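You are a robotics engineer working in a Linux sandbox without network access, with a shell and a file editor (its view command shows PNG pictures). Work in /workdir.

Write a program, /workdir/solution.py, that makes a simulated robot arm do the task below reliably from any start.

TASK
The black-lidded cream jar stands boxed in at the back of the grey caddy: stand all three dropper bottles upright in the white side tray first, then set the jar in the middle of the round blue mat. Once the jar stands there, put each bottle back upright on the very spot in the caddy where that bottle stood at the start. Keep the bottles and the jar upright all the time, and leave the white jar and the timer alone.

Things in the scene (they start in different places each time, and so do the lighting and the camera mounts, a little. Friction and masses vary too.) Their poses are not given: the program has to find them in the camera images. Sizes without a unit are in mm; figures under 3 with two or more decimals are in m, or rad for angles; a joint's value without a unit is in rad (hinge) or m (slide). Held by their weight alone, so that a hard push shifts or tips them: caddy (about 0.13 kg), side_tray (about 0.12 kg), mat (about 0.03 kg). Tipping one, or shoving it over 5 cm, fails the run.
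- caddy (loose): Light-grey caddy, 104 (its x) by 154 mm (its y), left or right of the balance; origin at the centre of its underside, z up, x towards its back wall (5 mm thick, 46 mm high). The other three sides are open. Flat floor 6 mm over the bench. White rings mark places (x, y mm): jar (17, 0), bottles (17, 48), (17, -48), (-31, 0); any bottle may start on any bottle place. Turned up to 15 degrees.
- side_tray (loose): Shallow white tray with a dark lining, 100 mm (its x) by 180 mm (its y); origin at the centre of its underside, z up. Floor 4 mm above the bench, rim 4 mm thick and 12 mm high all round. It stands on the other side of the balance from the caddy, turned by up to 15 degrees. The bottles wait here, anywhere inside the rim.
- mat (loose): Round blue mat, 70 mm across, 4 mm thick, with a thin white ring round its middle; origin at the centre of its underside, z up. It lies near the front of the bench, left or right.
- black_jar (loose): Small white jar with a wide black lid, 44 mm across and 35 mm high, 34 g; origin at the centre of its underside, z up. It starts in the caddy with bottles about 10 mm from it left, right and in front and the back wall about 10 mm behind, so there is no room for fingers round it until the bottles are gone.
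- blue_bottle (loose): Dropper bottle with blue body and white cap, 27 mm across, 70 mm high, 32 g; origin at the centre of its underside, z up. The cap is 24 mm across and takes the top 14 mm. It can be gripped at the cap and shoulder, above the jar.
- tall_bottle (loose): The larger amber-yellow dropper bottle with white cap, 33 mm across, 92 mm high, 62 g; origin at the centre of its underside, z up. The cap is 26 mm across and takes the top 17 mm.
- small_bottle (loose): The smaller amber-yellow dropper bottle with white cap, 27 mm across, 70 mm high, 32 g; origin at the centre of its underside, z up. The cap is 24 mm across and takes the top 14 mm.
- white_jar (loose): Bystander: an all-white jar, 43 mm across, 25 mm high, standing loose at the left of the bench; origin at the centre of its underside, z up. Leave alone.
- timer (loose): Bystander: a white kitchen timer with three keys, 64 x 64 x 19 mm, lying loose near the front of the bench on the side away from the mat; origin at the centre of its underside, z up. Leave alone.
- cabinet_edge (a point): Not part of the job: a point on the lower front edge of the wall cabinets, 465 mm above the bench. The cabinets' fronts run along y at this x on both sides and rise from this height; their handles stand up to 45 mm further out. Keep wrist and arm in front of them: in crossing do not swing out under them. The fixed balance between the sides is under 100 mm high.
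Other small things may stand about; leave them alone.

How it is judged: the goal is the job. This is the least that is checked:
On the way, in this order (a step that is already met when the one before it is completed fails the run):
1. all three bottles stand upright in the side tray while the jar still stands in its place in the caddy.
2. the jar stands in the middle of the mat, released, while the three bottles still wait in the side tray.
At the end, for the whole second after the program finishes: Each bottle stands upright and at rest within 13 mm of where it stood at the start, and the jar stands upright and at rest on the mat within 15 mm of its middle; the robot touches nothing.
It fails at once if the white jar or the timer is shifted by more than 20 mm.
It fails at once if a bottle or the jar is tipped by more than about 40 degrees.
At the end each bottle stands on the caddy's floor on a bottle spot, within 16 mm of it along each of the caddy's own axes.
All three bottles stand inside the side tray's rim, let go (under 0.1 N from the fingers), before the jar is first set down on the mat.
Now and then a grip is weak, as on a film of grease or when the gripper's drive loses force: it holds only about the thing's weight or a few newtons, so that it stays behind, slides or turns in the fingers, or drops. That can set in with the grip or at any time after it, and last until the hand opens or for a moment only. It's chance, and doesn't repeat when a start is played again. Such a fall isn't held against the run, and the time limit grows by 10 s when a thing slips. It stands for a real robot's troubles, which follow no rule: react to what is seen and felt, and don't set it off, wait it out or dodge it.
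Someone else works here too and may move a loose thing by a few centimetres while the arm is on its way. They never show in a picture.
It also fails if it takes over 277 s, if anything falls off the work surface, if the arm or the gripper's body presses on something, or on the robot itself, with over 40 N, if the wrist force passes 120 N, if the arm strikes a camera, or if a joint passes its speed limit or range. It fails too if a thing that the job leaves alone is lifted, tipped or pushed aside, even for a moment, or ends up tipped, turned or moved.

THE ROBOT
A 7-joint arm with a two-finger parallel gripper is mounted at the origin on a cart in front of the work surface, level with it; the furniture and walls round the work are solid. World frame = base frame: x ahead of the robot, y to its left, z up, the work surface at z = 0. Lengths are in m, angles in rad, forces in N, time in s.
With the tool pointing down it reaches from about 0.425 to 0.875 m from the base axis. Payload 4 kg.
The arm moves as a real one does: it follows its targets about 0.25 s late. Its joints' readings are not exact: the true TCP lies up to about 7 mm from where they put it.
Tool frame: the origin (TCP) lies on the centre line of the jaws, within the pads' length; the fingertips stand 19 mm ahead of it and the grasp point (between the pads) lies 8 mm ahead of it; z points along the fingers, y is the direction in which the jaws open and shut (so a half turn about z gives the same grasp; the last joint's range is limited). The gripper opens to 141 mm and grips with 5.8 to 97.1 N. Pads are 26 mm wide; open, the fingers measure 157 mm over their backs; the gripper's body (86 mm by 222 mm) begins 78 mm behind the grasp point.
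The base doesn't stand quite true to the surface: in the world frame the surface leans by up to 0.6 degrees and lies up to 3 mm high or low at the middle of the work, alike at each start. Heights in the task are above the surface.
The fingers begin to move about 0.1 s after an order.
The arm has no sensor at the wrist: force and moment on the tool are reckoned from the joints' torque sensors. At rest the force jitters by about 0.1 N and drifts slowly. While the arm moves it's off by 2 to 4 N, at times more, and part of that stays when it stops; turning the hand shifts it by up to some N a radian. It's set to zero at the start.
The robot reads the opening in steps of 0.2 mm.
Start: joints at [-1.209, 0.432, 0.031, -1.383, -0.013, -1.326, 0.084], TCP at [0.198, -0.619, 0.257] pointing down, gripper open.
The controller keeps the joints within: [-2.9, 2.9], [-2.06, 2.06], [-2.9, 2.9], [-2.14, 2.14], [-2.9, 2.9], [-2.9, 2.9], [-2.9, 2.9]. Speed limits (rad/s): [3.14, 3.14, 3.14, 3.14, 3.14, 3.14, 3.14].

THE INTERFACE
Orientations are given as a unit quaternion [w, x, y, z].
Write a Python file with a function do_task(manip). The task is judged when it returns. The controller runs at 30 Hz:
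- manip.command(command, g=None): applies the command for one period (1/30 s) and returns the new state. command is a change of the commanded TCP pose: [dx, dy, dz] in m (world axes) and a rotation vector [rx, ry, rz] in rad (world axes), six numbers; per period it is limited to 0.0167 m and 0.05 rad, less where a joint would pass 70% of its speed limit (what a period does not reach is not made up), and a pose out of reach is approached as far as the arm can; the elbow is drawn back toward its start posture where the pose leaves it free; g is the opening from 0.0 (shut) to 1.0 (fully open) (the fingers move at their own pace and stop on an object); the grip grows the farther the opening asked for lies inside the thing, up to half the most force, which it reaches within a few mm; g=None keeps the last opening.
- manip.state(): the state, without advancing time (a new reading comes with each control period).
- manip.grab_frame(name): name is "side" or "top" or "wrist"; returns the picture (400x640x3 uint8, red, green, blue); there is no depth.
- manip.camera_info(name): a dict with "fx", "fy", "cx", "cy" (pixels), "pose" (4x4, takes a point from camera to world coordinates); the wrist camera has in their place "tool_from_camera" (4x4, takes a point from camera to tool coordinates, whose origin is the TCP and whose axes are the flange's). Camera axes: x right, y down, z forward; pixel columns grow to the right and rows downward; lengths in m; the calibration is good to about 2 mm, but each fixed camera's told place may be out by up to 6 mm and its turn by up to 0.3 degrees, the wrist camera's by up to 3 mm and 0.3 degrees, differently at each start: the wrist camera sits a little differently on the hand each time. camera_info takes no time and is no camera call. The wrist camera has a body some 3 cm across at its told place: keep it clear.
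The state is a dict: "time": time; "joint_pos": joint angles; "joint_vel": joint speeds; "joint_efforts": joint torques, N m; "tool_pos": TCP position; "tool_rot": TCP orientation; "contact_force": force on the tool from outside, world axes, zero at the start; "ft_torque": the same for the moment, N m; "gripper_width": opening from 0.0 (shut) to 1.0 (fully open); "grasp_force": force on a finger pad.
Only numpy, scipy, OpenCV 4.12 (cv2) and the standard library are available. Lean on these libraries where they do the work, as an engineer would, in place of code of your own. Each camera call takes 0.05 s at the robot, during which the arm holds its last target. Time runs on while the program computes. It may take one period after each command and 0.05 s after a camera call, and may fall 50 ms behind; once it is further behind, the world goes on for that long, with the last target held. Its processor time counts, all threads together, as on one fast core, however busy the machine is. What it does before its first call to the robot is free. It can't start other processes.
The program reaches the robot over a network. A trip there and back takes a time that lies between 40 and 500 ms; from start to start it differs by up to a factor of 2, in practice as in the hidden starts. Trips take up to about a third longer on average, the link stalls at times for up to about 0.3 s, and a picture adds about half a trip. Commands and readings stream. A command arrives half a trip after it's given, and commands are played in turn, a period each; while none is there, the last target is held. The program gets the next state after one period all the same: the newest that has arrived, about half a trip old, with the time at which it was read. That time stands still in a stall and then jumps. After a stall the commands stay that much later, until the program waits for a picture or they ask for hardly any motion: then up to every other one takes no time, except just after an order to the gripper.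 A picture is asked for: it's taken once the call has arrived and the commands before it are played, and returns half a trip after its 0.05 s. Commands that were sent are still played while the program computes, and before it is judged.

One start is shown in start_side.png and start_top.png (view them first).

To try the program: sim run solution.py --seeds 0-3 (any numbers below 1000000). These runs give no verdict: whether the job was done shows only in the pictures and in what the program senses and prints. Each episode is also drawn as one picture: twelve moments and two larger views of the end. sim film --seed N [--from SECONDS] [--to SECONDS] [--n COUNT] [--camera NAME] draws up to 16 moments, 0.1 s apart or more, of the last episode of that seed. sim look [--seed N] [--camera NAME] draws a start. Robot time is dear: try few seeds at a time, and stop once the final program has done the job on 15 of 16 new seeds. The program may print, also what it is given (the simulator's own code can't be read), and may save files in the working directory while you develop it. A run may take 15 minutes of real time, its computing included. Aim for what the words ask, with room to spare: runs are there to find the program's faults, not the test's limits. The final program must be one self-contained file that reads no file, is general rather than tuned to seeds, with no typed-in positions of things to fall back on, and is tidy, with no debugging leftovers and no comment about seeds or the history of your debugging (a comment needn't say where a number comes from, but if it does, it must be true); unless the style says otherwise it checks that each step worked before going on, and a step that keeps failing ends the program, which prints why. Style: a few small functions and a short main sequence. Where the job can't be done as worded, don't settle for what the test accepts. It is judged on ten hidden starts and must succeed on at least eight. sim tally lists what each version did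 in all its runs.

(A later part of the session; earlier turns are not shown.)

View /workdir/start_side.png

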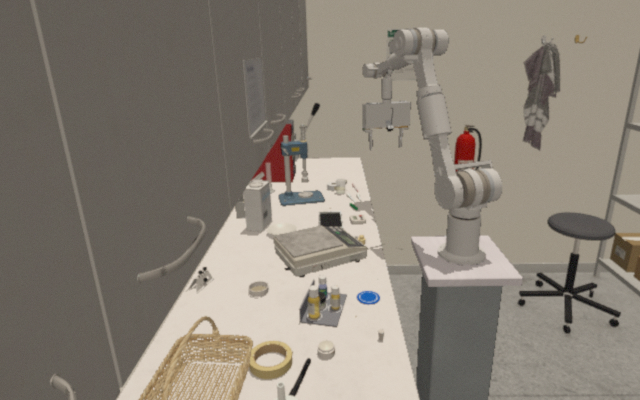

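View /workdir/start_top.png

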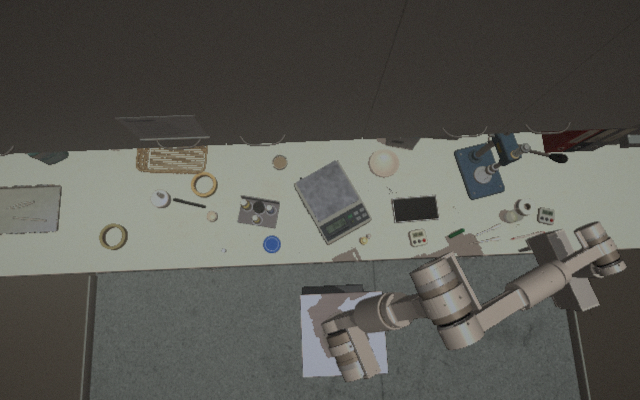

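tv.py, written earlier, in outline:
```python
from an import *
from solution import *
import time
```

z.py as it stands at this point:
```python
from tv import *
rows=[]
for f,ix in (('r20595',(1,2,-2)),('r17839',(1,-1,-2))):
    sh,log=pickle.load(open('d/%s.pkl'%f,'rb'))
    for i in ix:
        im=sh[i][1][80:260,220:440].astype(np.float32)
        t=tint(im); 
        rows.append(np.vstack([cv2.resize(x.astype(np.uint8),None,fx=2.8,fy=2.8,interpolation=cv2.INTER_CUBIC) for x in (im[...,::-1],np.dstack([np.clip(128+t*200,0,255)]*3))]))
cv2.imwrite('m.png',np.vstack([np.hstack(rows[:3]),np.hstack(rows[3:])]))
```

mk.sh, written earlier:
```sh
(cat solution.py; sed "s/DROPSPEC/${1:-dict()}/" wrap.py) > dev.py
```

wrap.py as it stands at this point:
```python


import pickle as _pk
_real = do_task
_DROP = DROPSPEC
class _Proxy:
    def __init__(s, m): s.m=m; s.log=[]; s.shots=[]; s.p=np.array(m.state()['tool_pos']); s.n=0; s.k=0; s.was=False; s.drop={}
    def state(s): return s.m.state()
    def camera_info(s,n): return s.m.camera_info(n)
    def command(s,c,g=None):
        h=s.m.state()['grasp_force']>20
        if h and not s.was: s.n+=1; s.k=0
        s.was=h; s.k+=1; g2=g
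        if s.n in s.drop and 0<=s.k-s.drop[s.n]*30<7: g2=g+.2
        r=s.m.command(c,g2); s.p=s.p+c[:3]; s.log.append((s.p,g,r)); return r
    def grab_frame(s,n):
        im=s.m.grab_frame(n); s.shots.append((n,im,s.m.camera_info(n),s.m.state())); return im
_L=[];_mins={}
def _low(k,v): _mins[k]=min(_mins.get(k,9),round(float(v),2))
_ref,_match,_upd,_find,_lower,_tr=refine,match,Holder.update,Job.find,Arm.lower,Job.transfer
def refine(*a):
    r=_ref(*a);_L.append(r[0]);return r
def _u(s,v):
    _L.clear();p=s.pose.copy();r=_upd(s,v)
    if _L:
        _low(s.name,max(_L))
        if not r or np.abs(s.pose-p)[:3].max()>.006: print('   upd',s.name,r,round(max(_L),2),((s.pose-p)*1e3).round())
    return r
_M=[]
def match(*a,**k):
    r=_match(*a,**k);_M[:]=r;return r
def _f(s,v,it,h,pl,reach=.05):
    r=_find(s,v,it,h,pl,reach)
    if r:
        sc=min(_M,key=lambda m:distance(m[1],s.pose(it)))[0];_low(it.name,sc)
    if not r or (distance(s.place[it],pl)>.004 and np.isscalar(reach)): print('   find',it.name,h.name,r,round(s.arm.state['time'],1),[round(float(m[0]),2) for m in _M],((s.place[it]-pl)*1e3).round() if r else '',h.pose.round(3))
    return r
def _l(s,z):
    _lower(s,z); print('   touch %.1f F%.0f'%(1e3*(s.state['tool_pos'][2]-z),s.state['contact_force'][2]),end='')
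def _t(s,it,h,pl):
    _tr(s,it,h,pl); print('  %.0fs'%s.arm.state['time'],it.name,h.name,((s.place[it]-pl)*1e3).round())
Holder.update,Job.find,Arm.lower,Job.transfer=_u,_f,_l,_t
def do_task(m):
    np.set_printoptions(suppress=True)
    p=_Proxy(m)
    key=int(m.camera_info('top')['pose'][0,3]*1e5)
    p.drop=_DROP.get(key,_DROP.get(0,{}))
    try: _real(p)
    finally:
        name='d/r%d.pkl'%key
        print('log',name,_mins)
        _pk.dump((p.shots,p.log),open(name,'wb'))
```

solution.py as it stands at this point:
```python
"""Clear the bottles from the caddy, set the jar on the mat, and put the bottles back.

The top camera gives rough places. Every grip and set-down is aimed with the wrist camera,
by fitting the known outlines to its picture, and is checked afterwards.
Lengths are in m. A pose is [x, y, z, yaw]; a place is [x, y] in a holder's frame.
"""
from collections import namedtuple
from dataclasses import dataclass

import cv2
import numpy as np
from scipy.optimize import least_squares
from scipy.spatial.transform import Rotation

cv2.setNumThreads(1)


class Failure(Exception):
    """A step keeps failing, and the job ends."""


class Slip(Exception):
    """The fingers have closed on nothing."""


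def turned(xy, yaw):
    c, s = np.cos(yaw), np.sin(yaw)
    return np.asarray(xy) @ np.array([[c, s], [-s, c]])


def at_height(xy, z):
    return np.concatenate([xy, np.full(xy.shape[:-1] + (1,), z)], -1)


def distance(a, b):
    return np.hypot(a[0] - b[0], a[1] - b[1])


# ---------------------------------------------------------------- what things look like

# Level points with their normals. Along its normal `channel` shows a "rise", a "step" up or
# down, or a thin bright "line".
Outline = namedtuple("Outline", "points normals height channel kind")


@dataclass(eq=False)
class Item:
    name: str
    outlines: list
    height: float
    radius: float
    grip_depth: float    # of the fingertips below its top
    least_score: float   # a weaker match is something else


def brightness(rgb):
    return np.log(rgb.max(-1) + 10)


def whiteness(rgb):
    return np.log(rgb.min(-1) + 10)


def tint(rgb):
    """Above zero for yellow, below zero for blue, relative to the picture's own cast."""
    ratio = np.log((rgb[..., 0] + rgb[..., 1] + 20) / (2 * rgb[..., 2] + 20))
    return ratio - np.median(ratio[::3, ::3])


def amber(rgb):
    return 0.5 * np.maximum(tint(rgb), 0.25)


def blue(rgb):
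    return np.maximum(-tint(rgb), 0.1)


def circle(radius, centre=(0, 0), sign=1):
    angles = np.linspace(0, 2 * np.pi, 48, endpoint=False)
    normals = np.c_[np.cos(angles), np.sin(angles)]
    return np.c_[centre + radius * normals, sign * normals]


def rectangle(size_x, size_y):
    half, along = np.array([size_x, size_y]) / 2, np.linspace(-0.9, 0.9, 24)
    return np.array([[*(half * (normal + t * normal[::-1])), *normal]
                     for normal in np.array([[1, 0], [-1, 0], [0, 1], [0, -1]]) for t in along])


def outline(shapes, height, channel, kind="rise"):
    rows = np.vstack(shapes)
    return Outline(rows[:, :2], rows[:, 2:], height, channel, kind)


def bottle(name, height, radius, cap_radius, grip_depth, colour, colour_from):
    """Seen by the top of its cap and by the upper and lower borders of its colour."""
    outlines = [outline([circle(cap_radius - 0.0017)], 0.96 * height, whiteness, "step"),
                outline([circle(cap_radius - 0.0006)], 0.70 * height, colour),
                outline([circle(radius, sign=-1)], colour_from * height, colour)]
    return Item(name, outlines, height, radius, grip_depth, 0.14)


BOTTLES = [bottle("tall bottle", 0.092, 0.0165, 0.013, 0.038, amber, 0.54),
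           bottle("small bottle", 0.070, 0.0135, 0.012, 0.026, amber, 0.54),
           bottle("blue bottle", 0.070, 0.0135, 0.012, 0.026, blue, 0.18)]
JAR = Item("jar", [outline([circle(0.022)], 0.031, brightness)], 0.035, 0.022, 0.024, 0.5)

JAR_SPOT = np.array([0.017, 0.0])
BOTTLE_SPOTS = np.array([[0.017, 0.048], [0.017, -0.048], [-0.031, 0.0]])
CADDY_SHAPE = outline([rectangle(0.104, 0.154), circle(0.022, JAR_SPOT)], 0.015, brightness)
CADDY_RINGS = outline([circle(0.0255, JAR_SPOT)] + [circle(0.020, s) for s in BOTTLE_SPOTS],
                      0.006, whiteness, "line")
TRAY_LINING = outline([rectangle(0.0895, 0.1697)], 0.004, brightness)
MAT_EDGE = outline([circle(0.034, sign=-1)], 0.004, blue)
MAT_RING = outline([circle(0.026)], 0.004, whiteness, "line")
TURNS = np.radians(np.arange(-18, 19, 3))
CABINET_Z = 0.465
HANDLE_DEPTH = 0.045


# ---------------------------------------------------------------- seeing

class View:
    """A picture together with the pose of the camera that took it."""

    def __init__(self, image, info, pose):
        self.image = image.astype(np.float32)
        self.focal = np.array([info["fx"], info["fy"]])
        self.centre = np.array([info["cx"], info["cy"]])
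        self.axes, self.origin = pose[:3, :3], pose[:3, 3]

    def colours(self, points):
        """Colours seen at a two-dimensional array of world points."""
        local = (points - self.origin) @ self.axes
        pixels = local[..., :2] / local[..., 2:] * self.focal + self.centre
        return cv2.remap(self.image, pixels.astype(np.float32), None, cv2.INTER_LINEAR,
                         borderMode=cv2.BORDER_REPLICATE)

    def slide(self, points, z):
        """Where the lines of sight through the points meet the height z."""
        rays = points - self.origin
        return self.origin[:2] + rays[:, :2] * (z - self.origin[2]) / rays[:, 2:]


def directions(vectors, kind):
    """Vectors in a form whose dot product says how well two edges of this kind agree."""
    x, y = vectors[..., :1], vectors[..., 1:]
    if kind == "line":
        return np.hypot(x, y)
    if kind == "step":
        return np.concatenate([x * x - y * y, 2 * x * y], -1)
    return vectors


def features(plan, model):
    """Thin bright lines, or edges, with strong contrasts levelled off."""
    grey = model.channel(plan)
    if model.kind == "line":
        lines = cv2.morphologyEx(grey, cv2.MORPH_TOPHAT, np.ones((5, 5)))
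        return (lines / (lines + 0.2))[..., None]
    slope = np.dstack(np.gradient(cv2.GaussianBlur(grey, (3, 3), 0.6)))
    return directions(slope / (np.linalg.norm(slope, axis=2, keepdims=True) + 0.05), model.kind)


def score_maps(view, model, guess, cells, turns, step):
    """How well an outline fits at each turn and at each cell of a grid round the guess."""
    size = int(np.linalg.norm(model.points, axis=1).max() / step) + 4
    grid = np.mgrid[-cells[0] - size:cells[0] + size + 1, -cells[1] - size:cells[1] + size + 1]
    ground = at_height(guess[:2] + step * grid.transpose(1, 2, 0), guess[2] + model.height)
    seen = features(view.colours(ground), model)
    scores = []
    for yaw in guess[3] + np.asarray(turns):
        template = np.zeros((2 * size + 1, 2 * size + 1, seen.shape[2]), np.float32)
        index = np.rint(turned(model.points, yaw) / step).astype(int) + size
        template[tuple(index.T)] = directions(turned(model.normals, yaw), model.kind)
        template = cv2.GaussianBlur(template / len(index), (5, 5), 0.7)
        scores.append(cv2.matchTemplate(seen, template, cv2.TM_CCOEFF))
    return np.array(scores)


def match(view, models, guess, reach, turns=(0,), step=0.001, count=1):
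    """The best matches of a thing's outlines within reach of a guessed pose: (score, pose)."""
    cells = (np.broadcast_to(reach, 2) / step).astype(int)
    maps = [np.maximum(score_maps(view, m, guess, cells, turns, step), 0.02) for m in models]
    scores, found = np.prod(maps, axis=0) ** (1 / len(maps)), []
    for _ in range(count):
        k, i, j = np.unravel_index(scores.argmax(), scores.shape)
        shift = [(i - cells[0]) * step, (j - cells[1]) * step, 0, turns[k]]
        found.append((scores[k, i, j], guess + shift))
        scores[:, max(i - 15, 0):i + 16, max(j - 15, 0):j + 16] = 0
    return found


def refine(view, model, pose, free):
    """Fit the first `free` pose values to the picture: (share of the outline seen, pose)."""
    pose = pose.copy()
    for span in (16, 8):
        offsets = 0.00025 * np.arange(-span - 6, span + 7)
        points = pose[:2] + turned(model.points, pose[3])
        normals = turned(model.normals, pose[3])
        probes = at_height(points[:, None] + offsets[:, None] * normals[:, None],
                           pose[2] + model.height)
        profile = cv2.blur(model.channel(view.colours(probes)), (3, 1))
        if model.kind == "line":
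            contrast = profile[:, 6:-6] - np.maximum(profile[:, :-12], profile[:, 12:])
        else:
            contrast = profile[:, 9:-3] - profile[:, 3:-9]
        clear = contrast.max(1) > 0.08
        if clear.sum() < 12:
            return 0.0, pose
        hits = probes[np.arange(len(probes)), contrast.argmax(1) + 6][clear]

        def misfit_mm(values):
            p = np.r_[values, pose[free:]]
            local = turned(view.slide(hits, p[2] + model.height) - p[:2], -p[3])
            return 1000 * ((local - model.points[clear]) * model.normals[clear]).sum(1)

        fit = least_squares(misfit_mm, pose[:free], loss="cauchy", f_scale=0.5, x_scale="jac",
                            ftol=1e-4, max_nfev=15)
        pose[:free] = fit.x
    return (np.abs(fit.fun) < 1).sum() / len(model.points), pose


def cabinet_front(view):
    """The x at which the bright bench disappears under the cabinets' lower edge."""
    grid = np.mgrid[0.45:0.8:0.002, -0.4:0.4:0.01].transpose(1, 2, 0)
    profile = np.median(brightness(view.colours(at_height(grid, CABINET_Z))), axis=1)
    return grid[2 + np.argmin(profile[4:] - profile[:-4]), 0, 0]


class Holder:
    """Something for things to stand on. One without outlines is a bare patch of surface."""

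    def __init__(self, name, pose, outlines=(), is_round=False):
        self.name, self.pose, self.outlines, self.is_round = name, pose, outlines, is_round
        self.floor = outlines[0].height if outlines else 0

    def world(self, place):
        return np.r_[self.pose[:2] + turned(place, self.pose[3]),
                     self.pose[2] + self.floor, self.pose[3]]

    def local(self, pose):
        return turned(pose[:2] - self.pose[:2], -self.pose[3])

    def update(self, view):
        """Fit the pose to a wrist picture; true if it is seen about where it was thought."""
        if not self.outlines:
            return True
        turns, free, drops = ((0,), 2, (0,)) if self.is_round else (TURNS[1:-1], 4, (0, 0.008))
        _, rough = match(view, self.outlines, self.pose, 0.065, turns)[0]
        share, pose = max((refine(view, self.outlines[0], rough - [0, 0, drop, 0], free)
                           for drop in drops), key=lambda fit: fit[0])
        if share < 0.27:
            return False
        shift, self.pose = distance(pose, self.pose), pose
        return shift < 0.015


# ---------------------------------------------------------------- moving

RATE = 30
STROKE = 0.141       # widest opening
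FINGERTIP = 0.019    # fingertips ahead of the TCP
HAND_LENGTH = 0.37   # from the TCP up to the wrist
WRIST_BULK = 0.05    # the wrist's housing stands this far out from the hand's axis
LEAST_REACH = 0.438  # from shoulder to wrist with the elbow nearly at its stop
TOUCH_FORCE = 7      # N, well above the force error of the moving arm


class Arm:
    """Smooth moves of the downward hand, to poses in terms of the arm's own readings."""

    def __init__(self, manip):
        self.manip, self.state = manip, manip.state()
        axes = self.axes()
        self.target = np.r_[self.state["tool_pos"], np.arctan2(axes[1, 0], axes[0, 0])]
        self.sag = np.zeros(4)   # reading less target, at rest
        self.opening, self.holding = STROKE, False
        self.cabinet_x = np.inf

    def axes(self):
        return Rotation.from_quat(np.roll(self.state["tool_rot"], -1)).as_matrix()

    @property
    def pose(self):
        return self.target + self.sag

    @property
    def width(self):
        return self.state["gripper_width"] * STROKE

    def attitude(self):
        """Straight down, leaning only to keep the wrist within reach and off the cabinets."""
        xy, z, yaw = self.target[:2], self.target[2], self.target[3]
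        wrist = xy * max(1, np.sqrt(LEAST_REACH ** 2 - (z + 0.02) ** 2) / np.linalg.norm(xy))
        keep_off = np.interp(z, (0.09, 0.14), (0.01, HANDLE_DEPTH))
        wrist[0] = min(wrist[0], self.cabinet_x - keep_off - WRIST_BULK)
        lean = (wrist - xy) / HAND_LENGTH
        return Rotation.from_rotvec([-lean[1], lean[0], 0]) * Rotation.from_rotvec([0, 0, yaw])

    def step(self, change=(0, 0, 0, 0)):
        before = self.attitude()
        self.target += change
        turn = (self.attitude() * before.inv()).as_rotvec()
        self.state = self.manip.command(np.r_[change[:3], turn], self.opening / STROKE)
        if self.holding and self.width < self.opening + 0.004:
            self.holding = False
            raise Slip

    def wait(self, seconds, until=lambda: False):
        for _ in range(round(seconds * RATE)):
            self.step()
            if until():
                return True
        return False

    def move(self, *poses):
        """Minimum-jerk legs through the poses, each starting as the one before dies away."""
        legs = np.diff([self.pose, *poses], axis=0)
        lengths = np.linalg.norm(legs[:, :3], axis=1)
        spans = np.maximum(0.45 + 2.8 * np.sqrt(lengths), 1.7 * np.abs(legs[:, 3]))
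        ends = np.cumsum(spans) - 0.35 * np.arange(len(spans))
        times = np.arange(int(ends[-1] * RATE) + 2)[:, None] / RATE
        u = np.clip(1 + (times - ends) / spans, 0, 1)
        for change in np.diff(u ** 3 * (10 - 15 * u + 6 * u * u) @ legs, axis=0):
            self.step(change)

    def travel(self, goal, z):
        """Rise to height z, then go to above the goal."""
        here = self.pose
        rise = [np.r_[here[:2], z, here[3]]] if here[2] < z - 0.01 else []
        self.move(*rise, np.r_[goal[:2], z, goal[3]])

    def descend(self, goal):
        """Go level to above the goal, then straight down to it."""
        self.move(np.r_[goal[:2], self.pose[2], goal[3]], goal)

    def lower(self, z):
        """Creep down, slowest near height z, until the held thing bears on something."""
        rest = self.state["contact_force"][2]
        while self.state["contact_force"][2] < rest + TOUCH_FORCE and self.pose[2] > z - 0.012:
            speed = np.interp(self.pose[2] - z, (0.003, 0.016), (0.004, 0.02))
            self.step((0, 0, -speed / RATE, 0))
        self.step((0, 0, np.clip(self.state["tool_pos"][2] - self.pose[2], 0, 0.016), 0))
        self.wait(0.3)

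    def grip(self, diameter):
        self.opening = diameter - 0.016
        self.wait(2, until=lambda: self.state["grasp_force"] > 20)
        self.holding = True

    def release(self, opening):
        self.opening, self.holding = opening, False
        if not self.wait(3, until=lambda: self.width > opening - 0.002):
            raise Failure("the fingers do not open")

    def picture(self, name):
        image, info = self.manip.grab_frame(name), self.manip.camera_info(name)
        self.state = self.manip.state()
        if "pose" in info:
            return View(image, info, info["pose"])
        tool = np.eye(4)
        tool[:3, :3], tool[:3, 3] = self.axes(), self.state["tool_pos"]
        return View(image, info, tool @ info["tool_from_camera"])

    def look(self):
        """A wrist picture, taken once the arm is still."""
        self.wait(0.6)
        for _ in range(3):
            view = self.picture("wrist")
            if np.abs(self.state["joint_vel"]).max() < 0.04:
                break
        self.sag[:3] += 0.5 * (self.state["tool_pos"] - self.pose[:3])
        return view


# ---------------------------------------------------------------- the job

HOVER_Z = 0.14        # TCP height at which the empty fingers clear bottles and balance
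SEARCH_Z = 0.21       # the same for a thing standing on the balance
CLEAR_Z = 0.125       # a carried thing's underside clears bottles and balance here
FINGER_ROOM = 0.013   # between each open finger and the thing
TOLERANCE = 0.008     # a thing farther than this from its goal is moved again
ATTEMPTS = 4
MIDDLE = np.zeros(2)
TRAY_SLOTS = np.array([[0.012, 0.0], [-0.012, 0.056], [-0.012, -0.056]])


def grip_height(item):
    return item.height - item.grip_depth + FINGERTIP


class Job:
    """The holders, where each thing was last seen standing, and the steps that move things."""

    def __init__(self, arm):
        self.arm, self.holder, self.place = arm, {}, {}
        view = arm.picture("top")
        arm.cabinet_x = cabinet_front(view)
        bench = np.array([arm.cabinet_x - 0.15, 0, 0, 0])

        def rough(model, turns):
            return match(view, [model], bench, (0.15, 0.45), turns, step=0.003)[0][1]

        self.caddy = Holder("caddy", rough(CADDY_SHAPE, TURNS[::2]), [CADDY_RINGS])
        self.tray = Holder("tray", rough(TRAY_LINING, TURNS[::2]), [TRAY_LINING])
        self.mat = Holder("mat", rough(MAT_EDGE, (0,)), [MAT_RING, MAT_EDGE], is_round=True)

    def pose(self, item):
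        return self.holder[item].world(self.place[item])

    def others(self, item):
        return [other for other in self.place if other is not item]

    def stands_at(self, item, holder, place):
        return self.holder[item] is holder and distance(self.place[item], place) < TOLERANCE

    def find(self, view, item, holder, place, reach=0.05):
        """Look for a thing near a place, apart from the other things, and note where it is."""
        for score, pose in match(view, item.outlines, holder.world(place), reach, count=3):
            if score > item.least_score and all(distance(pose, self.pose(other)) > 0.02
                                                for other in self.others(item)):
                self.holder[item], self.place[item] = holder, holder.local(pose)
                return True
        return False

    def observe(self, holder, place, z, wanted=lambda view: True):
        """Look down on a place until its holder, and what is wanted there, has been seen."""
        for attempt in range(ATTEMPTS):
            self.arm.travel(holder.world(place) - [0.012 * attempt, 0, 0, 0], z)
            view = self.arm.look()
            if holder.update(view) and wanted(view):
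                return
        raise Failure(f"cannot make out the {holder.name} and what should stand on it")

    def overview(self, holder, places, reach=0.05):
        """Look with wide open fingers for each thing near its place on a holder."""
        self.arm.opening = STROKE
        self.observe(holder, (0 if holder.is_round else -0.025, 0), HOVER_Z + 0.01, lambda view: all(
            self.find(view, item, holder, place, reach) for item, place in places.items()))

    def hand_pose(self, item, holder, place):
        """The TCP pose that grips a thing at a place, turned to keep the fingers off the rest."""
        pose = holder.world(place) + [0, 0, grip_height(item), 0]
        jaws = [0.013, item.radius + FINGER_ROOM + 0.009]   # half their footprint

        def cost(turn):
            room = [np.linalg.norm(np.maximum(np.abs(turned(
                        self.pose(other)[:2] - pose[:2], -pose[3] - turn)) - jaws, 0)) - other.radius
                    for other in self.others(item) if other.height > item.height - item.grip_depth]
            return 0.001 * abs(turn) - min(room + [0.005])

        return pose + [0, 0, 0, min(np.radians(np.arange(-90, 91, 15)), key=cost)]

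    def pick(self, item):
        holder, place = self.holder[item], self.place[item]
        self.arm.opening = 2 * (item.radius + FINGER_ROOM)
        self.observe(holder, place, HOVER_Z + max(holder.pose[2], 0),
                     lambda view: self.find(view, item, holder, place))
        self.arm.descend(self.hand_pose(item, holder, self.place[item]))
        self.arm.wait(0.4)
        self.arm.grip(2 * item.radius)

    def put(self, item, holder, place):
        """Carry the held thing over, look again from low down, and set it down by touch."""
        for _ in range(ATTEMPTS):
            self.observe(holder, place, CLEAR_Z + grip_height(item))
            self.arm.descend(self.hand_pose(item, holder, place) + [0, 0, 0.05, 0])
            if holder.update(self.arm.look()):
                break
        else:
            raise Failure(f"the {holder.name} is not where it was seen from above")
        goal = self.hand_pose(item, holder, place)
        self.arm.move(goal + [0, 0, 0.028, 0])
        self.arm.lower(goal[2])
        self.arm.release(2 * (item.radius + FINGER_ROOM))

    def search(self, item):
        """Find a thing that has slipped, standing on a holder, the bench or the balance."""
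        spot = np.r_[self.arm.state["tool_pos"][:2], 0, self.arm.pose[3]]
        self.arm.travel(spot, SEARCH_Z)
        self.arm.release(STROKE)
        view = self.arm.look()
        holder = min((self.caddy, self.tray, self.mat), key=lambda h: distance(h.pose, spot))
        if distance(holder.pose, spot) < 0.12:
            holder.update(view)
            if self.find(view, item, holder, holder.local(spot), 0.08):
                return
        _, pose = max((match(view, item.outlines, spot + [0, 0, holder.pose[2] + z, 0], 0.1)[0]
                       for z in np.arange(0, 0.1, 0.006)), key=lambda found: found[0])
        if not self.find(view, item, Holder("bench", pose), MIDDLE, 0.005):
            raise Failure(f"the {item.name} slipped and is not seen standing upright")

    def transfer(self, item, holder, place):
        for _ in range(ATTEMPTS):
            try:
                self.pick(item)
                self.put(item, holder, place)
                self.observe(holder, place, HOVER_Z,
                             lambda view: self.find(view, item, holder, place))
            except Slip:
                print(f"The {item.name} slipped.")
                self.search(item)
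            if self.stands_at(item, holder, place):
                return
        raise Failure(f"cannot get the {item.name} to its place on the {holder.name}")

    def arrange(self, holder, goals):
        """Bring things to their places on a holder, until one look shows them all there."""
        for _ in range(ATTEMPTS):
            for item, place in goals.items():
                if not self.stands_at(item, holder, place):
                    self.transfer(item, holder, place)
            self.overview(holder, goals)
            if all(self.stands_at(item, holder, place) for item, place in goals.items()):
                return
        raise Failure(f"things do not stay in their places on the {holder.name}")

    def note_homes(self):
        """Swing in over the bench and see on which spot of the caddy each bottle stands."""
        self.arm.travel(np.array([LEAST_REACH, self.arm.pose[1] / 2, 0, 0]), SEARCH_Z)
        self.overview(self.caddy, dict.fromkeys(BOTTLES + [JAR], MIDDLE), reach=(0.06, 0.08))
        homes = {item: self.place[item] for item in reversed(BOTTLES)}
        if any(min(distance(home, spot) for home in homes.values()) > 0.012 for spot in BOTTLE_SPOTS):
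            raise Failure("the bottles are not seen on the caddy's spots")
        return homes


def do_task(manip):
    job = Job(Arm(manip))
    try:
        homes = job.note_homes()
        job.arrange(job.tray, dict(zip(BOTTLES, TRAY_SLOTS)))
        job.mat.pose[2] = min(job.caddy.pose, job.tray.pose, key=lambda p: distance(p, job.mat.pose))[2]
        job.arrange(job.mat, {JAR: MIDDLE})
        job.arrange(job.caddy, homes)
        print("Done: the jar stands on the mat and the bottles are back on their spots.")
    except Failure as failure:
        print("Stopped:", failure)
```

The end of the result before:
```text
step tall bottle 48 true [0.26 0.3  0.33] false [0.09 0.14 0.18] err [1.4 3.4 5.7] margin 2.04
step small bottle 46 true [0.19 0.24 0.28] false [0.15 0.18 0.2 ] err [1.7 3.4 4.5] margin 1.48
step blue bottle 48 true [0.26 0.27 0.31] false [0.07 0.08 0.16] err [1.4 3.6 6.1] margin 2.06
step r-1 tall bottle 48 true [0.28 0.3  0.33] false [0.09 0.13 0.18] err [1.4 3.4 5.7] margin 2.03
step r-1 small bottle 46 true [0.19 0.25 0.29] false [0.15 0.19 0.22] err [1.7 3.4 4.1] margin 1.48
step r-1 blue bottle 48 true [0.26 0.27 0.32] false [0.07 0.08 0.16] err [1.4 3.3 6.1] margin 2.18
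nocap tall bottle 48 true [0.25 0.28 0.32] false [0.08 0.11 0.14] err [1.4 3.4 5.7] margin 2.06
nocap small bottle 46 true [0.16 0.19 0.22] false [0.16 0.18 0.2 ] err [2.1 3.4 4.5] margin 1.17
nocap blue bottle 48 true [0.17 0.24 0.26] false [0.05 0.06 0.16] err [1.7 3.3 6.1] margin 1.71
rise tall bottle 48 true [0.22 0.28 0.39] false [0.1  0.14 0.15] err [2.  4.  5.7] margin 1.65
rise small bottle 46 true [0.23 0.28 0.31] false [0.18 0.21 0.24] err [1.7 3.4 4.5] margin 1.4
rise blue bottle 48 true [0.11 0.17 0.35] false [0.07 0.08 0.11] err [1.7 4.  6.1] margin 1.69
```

```bash
cd /workdir; python3 - <<'E'
s=open('solution.py').read()
s=s.replace('grip_depth, 0.14)','grip_depth, 0.16)')
s=s.replace('''        self.opening = diameter - 0.016
        self.wait(2, until=lambda: self.state["grasp_force"] > 20)
        self.holding = True
''','''        """Close on a thing; let go again if the grip does not come up to force."""
        opening, self.opening = self.opening, diameter - 0.016
        if not self.wait(2, until=lambda: self.state["grasp_force"] > 20):
            self.release(opening)
            raise Slip
        self.holding = True
''').replace('"""The fingers have closed on nothing."""','"""The fingers do not hold the thing."""')
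s=s.replace('goal + [0, 0, 0.028, 0])','goal + [0, 0, item.grip_depth, 0])  # it may have slid down this far').replace('CLEAR_Z = 0.125 ','CLEAR_Z = 0.13  ')
open('solution.py','w').write(s)
E
sh mk.sh "{21845:{4:2.3},21101:{1:0.1,3:7.5,5:0.6},21440:{1:4.6,3:4.6,6:4.6},19532:{1:2.4}}"; time sim run dev.py --seeds 20-23
```

```text
seed 20: ran (99.6 s, 3.51 s of it while the program computed)
  peaks (forces smoothed over 0.04 s; joint_speed as a share of its limit): {'wrist_N': 24.55, 'joint_speed': 0.34}; upsets: ['side_tray was moved 26 mm at 14.5 s']
  printed:
       upd caddy True 0.51 [-2. 11.  1. 30.]
       upd tray False 0.76 [-26.  24.  -4.  42.]
       touch 0.7 F17  31s tall bottle tray [ 1. -0.]
       touch -0.5 F18  55s small bottle tray [1. 1.]
       touch -1.3 F20  79s blue bottle tray [3. 0.]
    The jar slipped.
       find jar bench False 97.7 [0.32, 0.0, 0.0]  [0.371 0.036 0.032 0.001]
    Stopped: the jar slipped and is not seen standing upright
    log d/r21845.pkl {'caddy': 0.47, 'tall bottle': 0.27, 'small bottle': 0.24, 'blue bottle': 0.31, 'jar': 0.72, 'tray': 0.76}
seed 21: ran (61.96 s, 2.62 s of it while the program computed)
  peaks (forces smoothed over 0.04 s; joint_speed as a share of its limit): {'wrist_N': 44.0, 'joint_speed': 0.37}
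  printed:
       upd caddy True 0.5 [-9. -8. -3. 31.]
       upd tray True 0.8 [-9. -1. -2. 41.]
       touch 9.9 F25  27s tall bottle tray [-0. -0.]
       touch 11.8 F36  48s small bottle tray [ 3. -0.]
    The blue bottle slipped.
       find blue bottle caddy False 59.9 [0.12, 0.08, 0.07]  [ 0.473  0.293 -0.006 -0.18 ]
       find blue bottle bench False 59.9 [0.1, 0.0, 0.0]  [ 0.414  0.264  0.09  -0.175]
    Stopped: the blue bottle slipped and is not seen standing upright
    log d/r21101.pkl {'caddy': 0.5, 'tall bottle': 0.31, 'small bottle': 0.27, 'blue bottle': 0.31, 'jar': 0.78, 'tray': 0.8}
seed 22: ran (25.86 s, 1.88 s of it while the program computed)
  peaks (forces smoothed over 0.04 s; joint_speed as a share of its limit): {'wrist_N': 2.11, 'joint_speed': 0.24}
  printed:
       upd caddy True 0.54 [-0.  6.  1. 95.]
       upd tray True 0.84 [ -4.   1.  -8. -28.]
    The tall bottle slipped.
       find tall bottle tray False 23.2 [0.11, 0.08, 0.08]  [ 0.466  0.268 -0.009  0.181]
       find tall bottle bench False 23.2 [0.11, 0.0, 0.0]  [ 0.496  0.325 -0.009  0.181]
    Stopped: the tall bottle slipped and is not seen standing upright
    log d/r21440.pkl {'caddy': 0.53, 'tall bottle': 0.31, 'small bottle': 0.29, 'blue bottle': 0.28, 'jar': 0.74, 'tray': 0.84}
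seed 23: ran (30.07 s, 1.55 s of it while the program computed)
  peaks (forces smoothed over 0.04 s; joint_speed as a share of its limit): {'wrist_N': 2.48, 'joint_speed': 0.37}; upsets: ['side_tray was moved 27 mm at 2.4 s']
  printed:
       upd caddy True 0.52 [-8.  7. -1. 39.]
    The tall bottle slipped.
       find tall bottle bench False 23.1 [0.15, 0.08, 0.07]  [ 0.511 -0.014  0.072 -0.105]
       find tall bottle bench False 24.9 [0.15, 0.08, 0.07]  [ 0.511 -0.014  0.072 -0.105]
       find tall bottle bench False 26.7 [0.15, 0.08, 0.07]  [ 0.511 -0.014  0.072 -0.105]
       find tall bottle bench False 28.6 [0.16, 0.08, 0.08]  [ 0.511 -0.014  0.072 -0.105]
    Stopped: cannot make out the bench and what should stand on it
    log d/r19532.pkl {'caddy': 0.52, 'tall bottle': 0.2, 'small bottle': 0.28, 'blue bottle': 0.29, 'jar': 0.78}
seed 20 drawn, picture: /workdir/pics/film_21_20.png
seed 21 drawn, picture: /workdir/pics/film_21_21.png
seed 22 drawn, picture: /workdir/pics/film_21_22.png
seed 23 drawn, picture: /workdir/pics/film_21_23.png
4 run

real	3m14.889s
user	0m0.040s
sys	0m0.001s
```

```bash
cd /workdir; cat > z.py <<'E'
from tv import *
w=[]
for f,ix in (('r21845',(-1,)),('r21101',(-1,)),('r21440',(-1,)),('r19532',(-5,-1))):
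    sh,log=pickle.load(open('d/%s.pkl'%f,'rb'))
    for i in ix: w.append(sh[i][1][:300,:,::-1])
    k=[i for i in range(1,len(log)) if log[i-1][2]['grasp_force']>20>=log[i][2]['grasp_force']]
    print(f,[(round(log[i][2]['time'],1),log[i][2]['tool_pos'].round(3)) for i in k])
w.append(w[0]*0)
cv2.imwrite('m.png',cv2.resize(np.vstack([np.hstack(w[i:i+2]) for i in (0,2,4)]),None,fx=1.5,fy=1.5))
E
python3 z.py
```

View /workdir/m.png

```text
r21845 [(28.1, array([0.456, 0.305, 0.074])), (51.9, array([0.419, 0.354, 0.063])), (76.0, array([0.446, 0.246, 0.062])), (91.9, array([ 0.443, -0.107,  0.161]))]
r21101 [(13.0, array([0.446, 0.302, 0.076])), (24.4, array([ 0.486, -0.236,  0.085])), (43.5, array([ 0.471, -0.177,  0.085])), (44.9, array([ 0.472, -0.177,  0.078])), (55.3, array([0.495, 0.34 , 0.089]))]
r21440 [(18.1, array([0.481, 0.27 , 0.204]))]
r19532 [(15.1, array([0.465, 0.068, 0.205]))]
```

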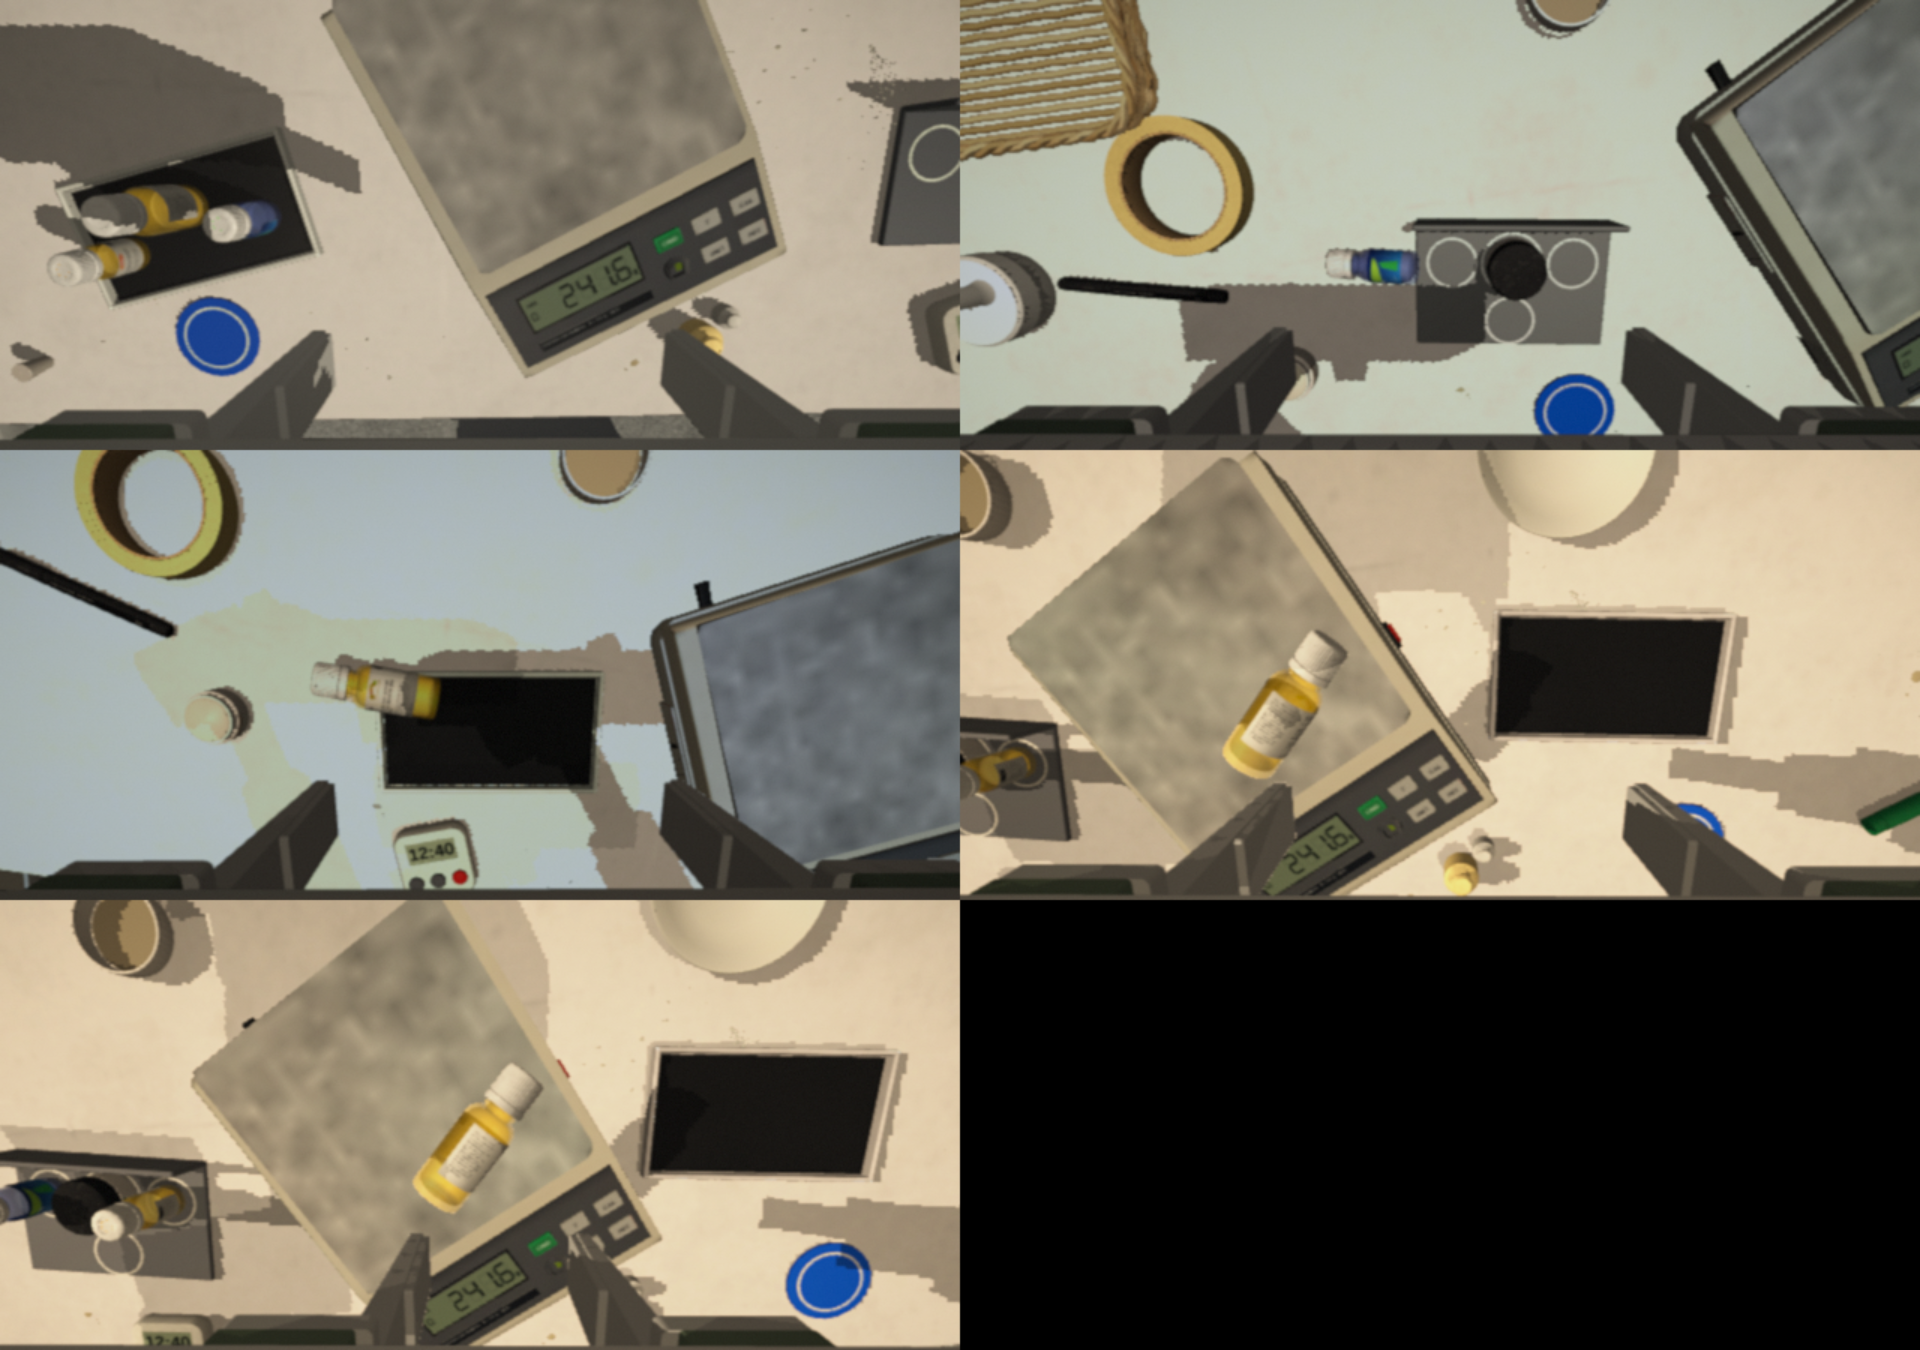

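```bash
cd /workdir; sim film --seed 21 --from 55 --to 56.5 --n 16 --camera wrist
```

```text
picture: /workdir/pics/part_0_21.png
```

View /workdir/pics/part_0_21.png

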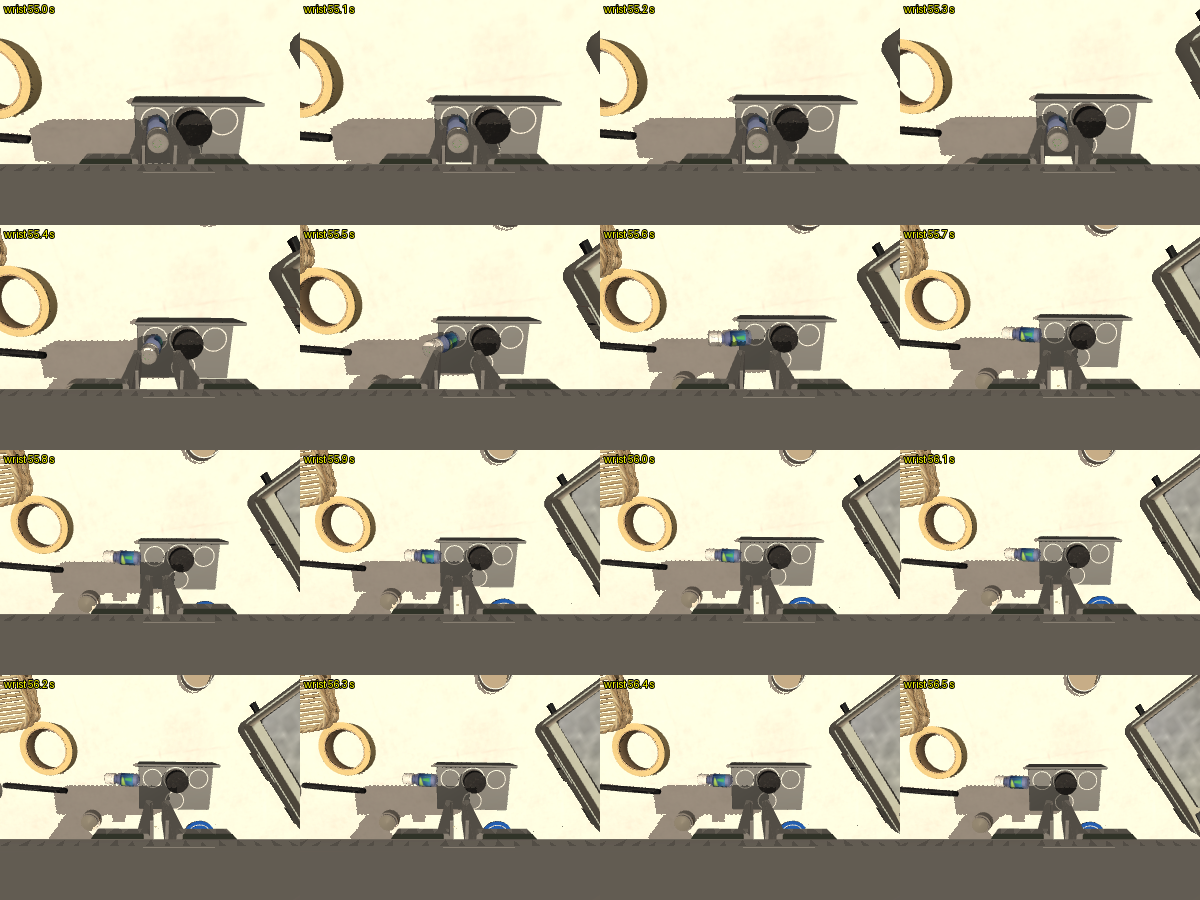

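```bash
cd /workdir; python3 - <<'E'
s=open('solution.py').read()
s=s.replace('''        self.opening, self.holding = opening, False
        if not''','''        """Ease the grip off first, so that the thing is not flicked, then open."""
        self.holding = False
        for self.opening in self.width + np.linspace(-0.003, 0.003, 12):
            self.step()
        self.opening = opening
        if not''')
s=s.replace('''        for self.opening in self.width + np.linspace(-0.003, 0.003, 12):
            self.step()
''','''        for eased in self.width + np.linspace(-0.003, 0.003, 12):
            self.opening = min(eased, opening)
            self.step()
''')
s=s.replace('''        _, pose = max((match(view, item.outlines, spot + [0, 0, holder.pose[2] + z, 0], 0.1)[0]
                       for z in np.arange(0, 0.1, 0.006)), key=lambda found: found[0])
        if not self.find(view, item, Holder("bench", pose), MIDDLE, 0.005):
''','''        score, pose = max((match(view, item.outlines, spot + [0, 0, holder.pose[2] + z, 0], 0.1)[0]
                           for z in np.arange(0, 0.1, 0.006)), key=lambda found: found[0])
        if score < 1.4 * item.least_score or not self.find(view, item, Holder("bench", pose), MIDDLE):
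''')
open('solution.py','w').write(s)
s=open('wrap.py').read()
s=s.replace("if h and not s.was: s.n+=1; s.k=0","if h and not s.was and s.k>60: s.n+=1; s.k=0; s.w=s.m.state()['gripper_width']").replace("<7: g2=g+.2","<30: g2=s.w+.008")
open('wrap.py','w').write(s)
E
sh mk.sh "{21845:{1:0.05,3:7.3,6:0.05},21101:{2:0.6,4:4.6},21440:{4:4.6,7:7.3},19532:{4:3.2,6:0.05}}"; time sim run dev.py --seeds 20-23
```

```text
seed 20: ran (207.21 s, 5.99 s of it while the program computed)
  peaks (forces smoothed over 0.04 s; joint_speed as a share of its limit): {'wrist_N': 35.12, 'joint_speed': 0.33}; upsets: ['side_tray was moved 26 mm at 26.2 s']
  printed:
       upd caddy True 0.52 [-2. 11.  1. 30.]
    The tall bottle slipped.
       upd tray False 0.79 [-24.  25.  -4.  43.]
       touch 0.3 F16  44s tall bottle tray [0. 1.]
       touch 10.1 F29  66s small bottle tray [ 1. -0.]
       touch -1.0 F19  91s blue bottle tray [3. 0.]
    The jar slipped.
       upd mat True 0.85 [-1.  6.  0.  0.]
       touch -1.1 F18  130s jar mat [2. 1.]
       touch 1.1 F16  155s blue bottle caddy [ 0. -0.]
       touch 1.3 F19  179s small bottle caddy [ 1. -0.]
       touch 0.6 F16  203s tall bottle caddy [ 1. -0.]
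    Done: the jar stands on the mat and the bottles are back on their spots.
    log d/r21845.pkl {'caddy': 0.47, 'tall bottle': 0.26, 'small bottle': 0.23, 'blue bottle': 0.3, 'jar': 0.72, 'tray': 0.79, 'mat': 0.65}
seed 21: ran (45.54 s, 2.48 s of it while the program computed)
  peaks (forces smoothed over 0.04 s; joint_speed as a share of its limit): {'wrist_N': 18.72, 'joint_speed': 0.37}
  printed:
       upd caddy True 0.52 [-9. -8. -3. 31.]
       upd tray True 0.82 [-9. -1. -2. 41.]
       touch 1.7 F16  29s tall bottle tray [ 0. -1.]
    The small bottle slipped.
       find small bottle caddy False 43.0 [0.08, 0.08, 0.06]  [ 0.472  0.295 -0.007 -0.177]
    Stopped: the small bottle slipped and is not seen standing upright
    log d/r21101.pkl {'caddy': 0.51, 'tall bottle': 0.31, 'small bottle': 0.26, 'blue bottle': 0.31, 'jar': 0.77, 'tray': 0.82}
seed 22: ran (179.91 s, 4.72 s of it while the program computed)
  peaks (forces smoothed over 0.04 s; joint_speed as a share of its limit): {'wrist_N': 35.54, 'joint_speed': 0.29}
  printed:
       upd caddy True 0.51 [ 0.  6.  1. 96.]
       upd tray True 0.86 [ -4.   1.  -9. -29.]
       touch 2.6 F16  29s tall bottle tray [ 0. -0.]
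       touch 0.1 F19  54s small bottle tray [0. 1.]
       touch 2.1 F19  77s blue bottle tray [ 1. -0.]
       upd mat True 0.83 [0. 6. 0. 0.]
       touch 0.2 F25  102s jar mat [ 2. -1.]
       touch -2.4 F16  129s blue bottle caddy [ 2. -1.]
       touch 12.3 F29  151s small bottle caddy [ 1. -2.]
       touch -0.6 F19  176s tall bottle caddy [ 2. -0.]
    Done: the jar stands on the mat and the bottles are back on their spots.
    log d/r21440.pkl {'caddy': 0.48, 'tall bottle': 0.32, 'small bottle': 0.25, 'blue bottle': 0.27, 'jar': 0.74, 'tray': 0.83, 'mat': 0.71}
seed 23: ran (94.07 s, 3.53 s of it while the program computed)
  peaks (forces smoothed over 0.04 s; joint_speed as a share of its limit): {'wrist_N': 18.75, 'joint_speed': 0.37}; upsets: ['side_tray was moved 27 mm at 2.4 s']
  printed:
       upd caddy True 0.54 [-8.  6. -2. 39.]
       upd tray False 0.93 [ 17.  25.  -1. -15.]
       touch 1.1 F15  30s tall bottle tray [ 0. -0.]
       touch -1.0 F19  53s small bottle tray [2. 0.]
       touch 2.8 F15  74s blue bottle tray [1. 0.]
    The jar slipped.
       find jar mat False 92.2 [0.24, 0.16, 0.16]  [ 0.344 -0.288 -0.     0.   ]
    Stopped: the jar slipped and is not seen standing upright
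    log d/r19532.pkl {'caddy': 0.5, 'tall bottle': 0.3, 'small bottle': 0.27, 'blue bottle': 0.29, 'jar': 0.78, 'tray': 0.84, 'mat': 1.0}
seed 20 drawn, picture: /workdir/pics/film_25_20.png
seed 21 drawn, picture: /workdir/pics/film_25_21.png
seed 22 drawn, picture: /workdir/pics/film_25_22.png
seed 23 drawn, picture: /workdir/pics/film_25_23.png
4 run

real	5m57.818s
user	0m0.030s
sys	0m0.020s
```

```bash
cd /workdir; cat > z.py <<'E'
from tv import *
w=[]
for f,ix in (('r21101',(-1,)),('r19532',(-1,))):
    sh,log=pickle.load(open('d/%s.pkl'%f,'rb'))
    for i in ix: w.append(sh[i][1][:300,:,::-1])
for f in('r21101','r19532','r21440'):
    sh,log=pickle.load(open('d/%s.pkl'%f,'rb'))
    k=[i for i in range(1,len(log)) if log[i-1][2]['grasp_force']>20>=log[i][2]['grasp_force']]
    print(f,[(round(log[i][2]['time'],1),log[i][2]['tool_pos'].round(3)) for i in k])
cv2.imwrite('m.png',cv2.resize(np.hstack(w),None,fx=1.5,fy=1.5))
E
python3 z.py
```

View /workdir/m.png

```text
r21101 [(26.1, array([ 0.486, -0.236,  0.077])), (36.7, array([0.479, 0.246, 0.089]))]
r19532 [(27.6, array([ 0.506, -0.229,  0.078])), (49.8, array([ 0.489, -0.171,  0.066])), (71.2, array([ 0.474, -0.28 ,  0.069])), (87.0, array([ 0.364, -0.226,  0.161]))]
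r21440 [(25.6, array([0.478, 0.27 , 0.073])), (50.3, array([0.445, 0.322, 0.061])), (73.7, array([0.463, 0.212, 0.062])), (92.6, array([ 0.35 , -0.296,  0.094])), (98.9, array([ 0.35 , -0.297,  0.031])), (125.3, array([ 0.483, -0.185,  0.063])), (145.9, array([ 0.491, -0.279,  0.096])), (148.2, array([ 0.493, -0.281,  0.078])), (172.6, array([ 0.439, -0.234,  0.074]))]
```

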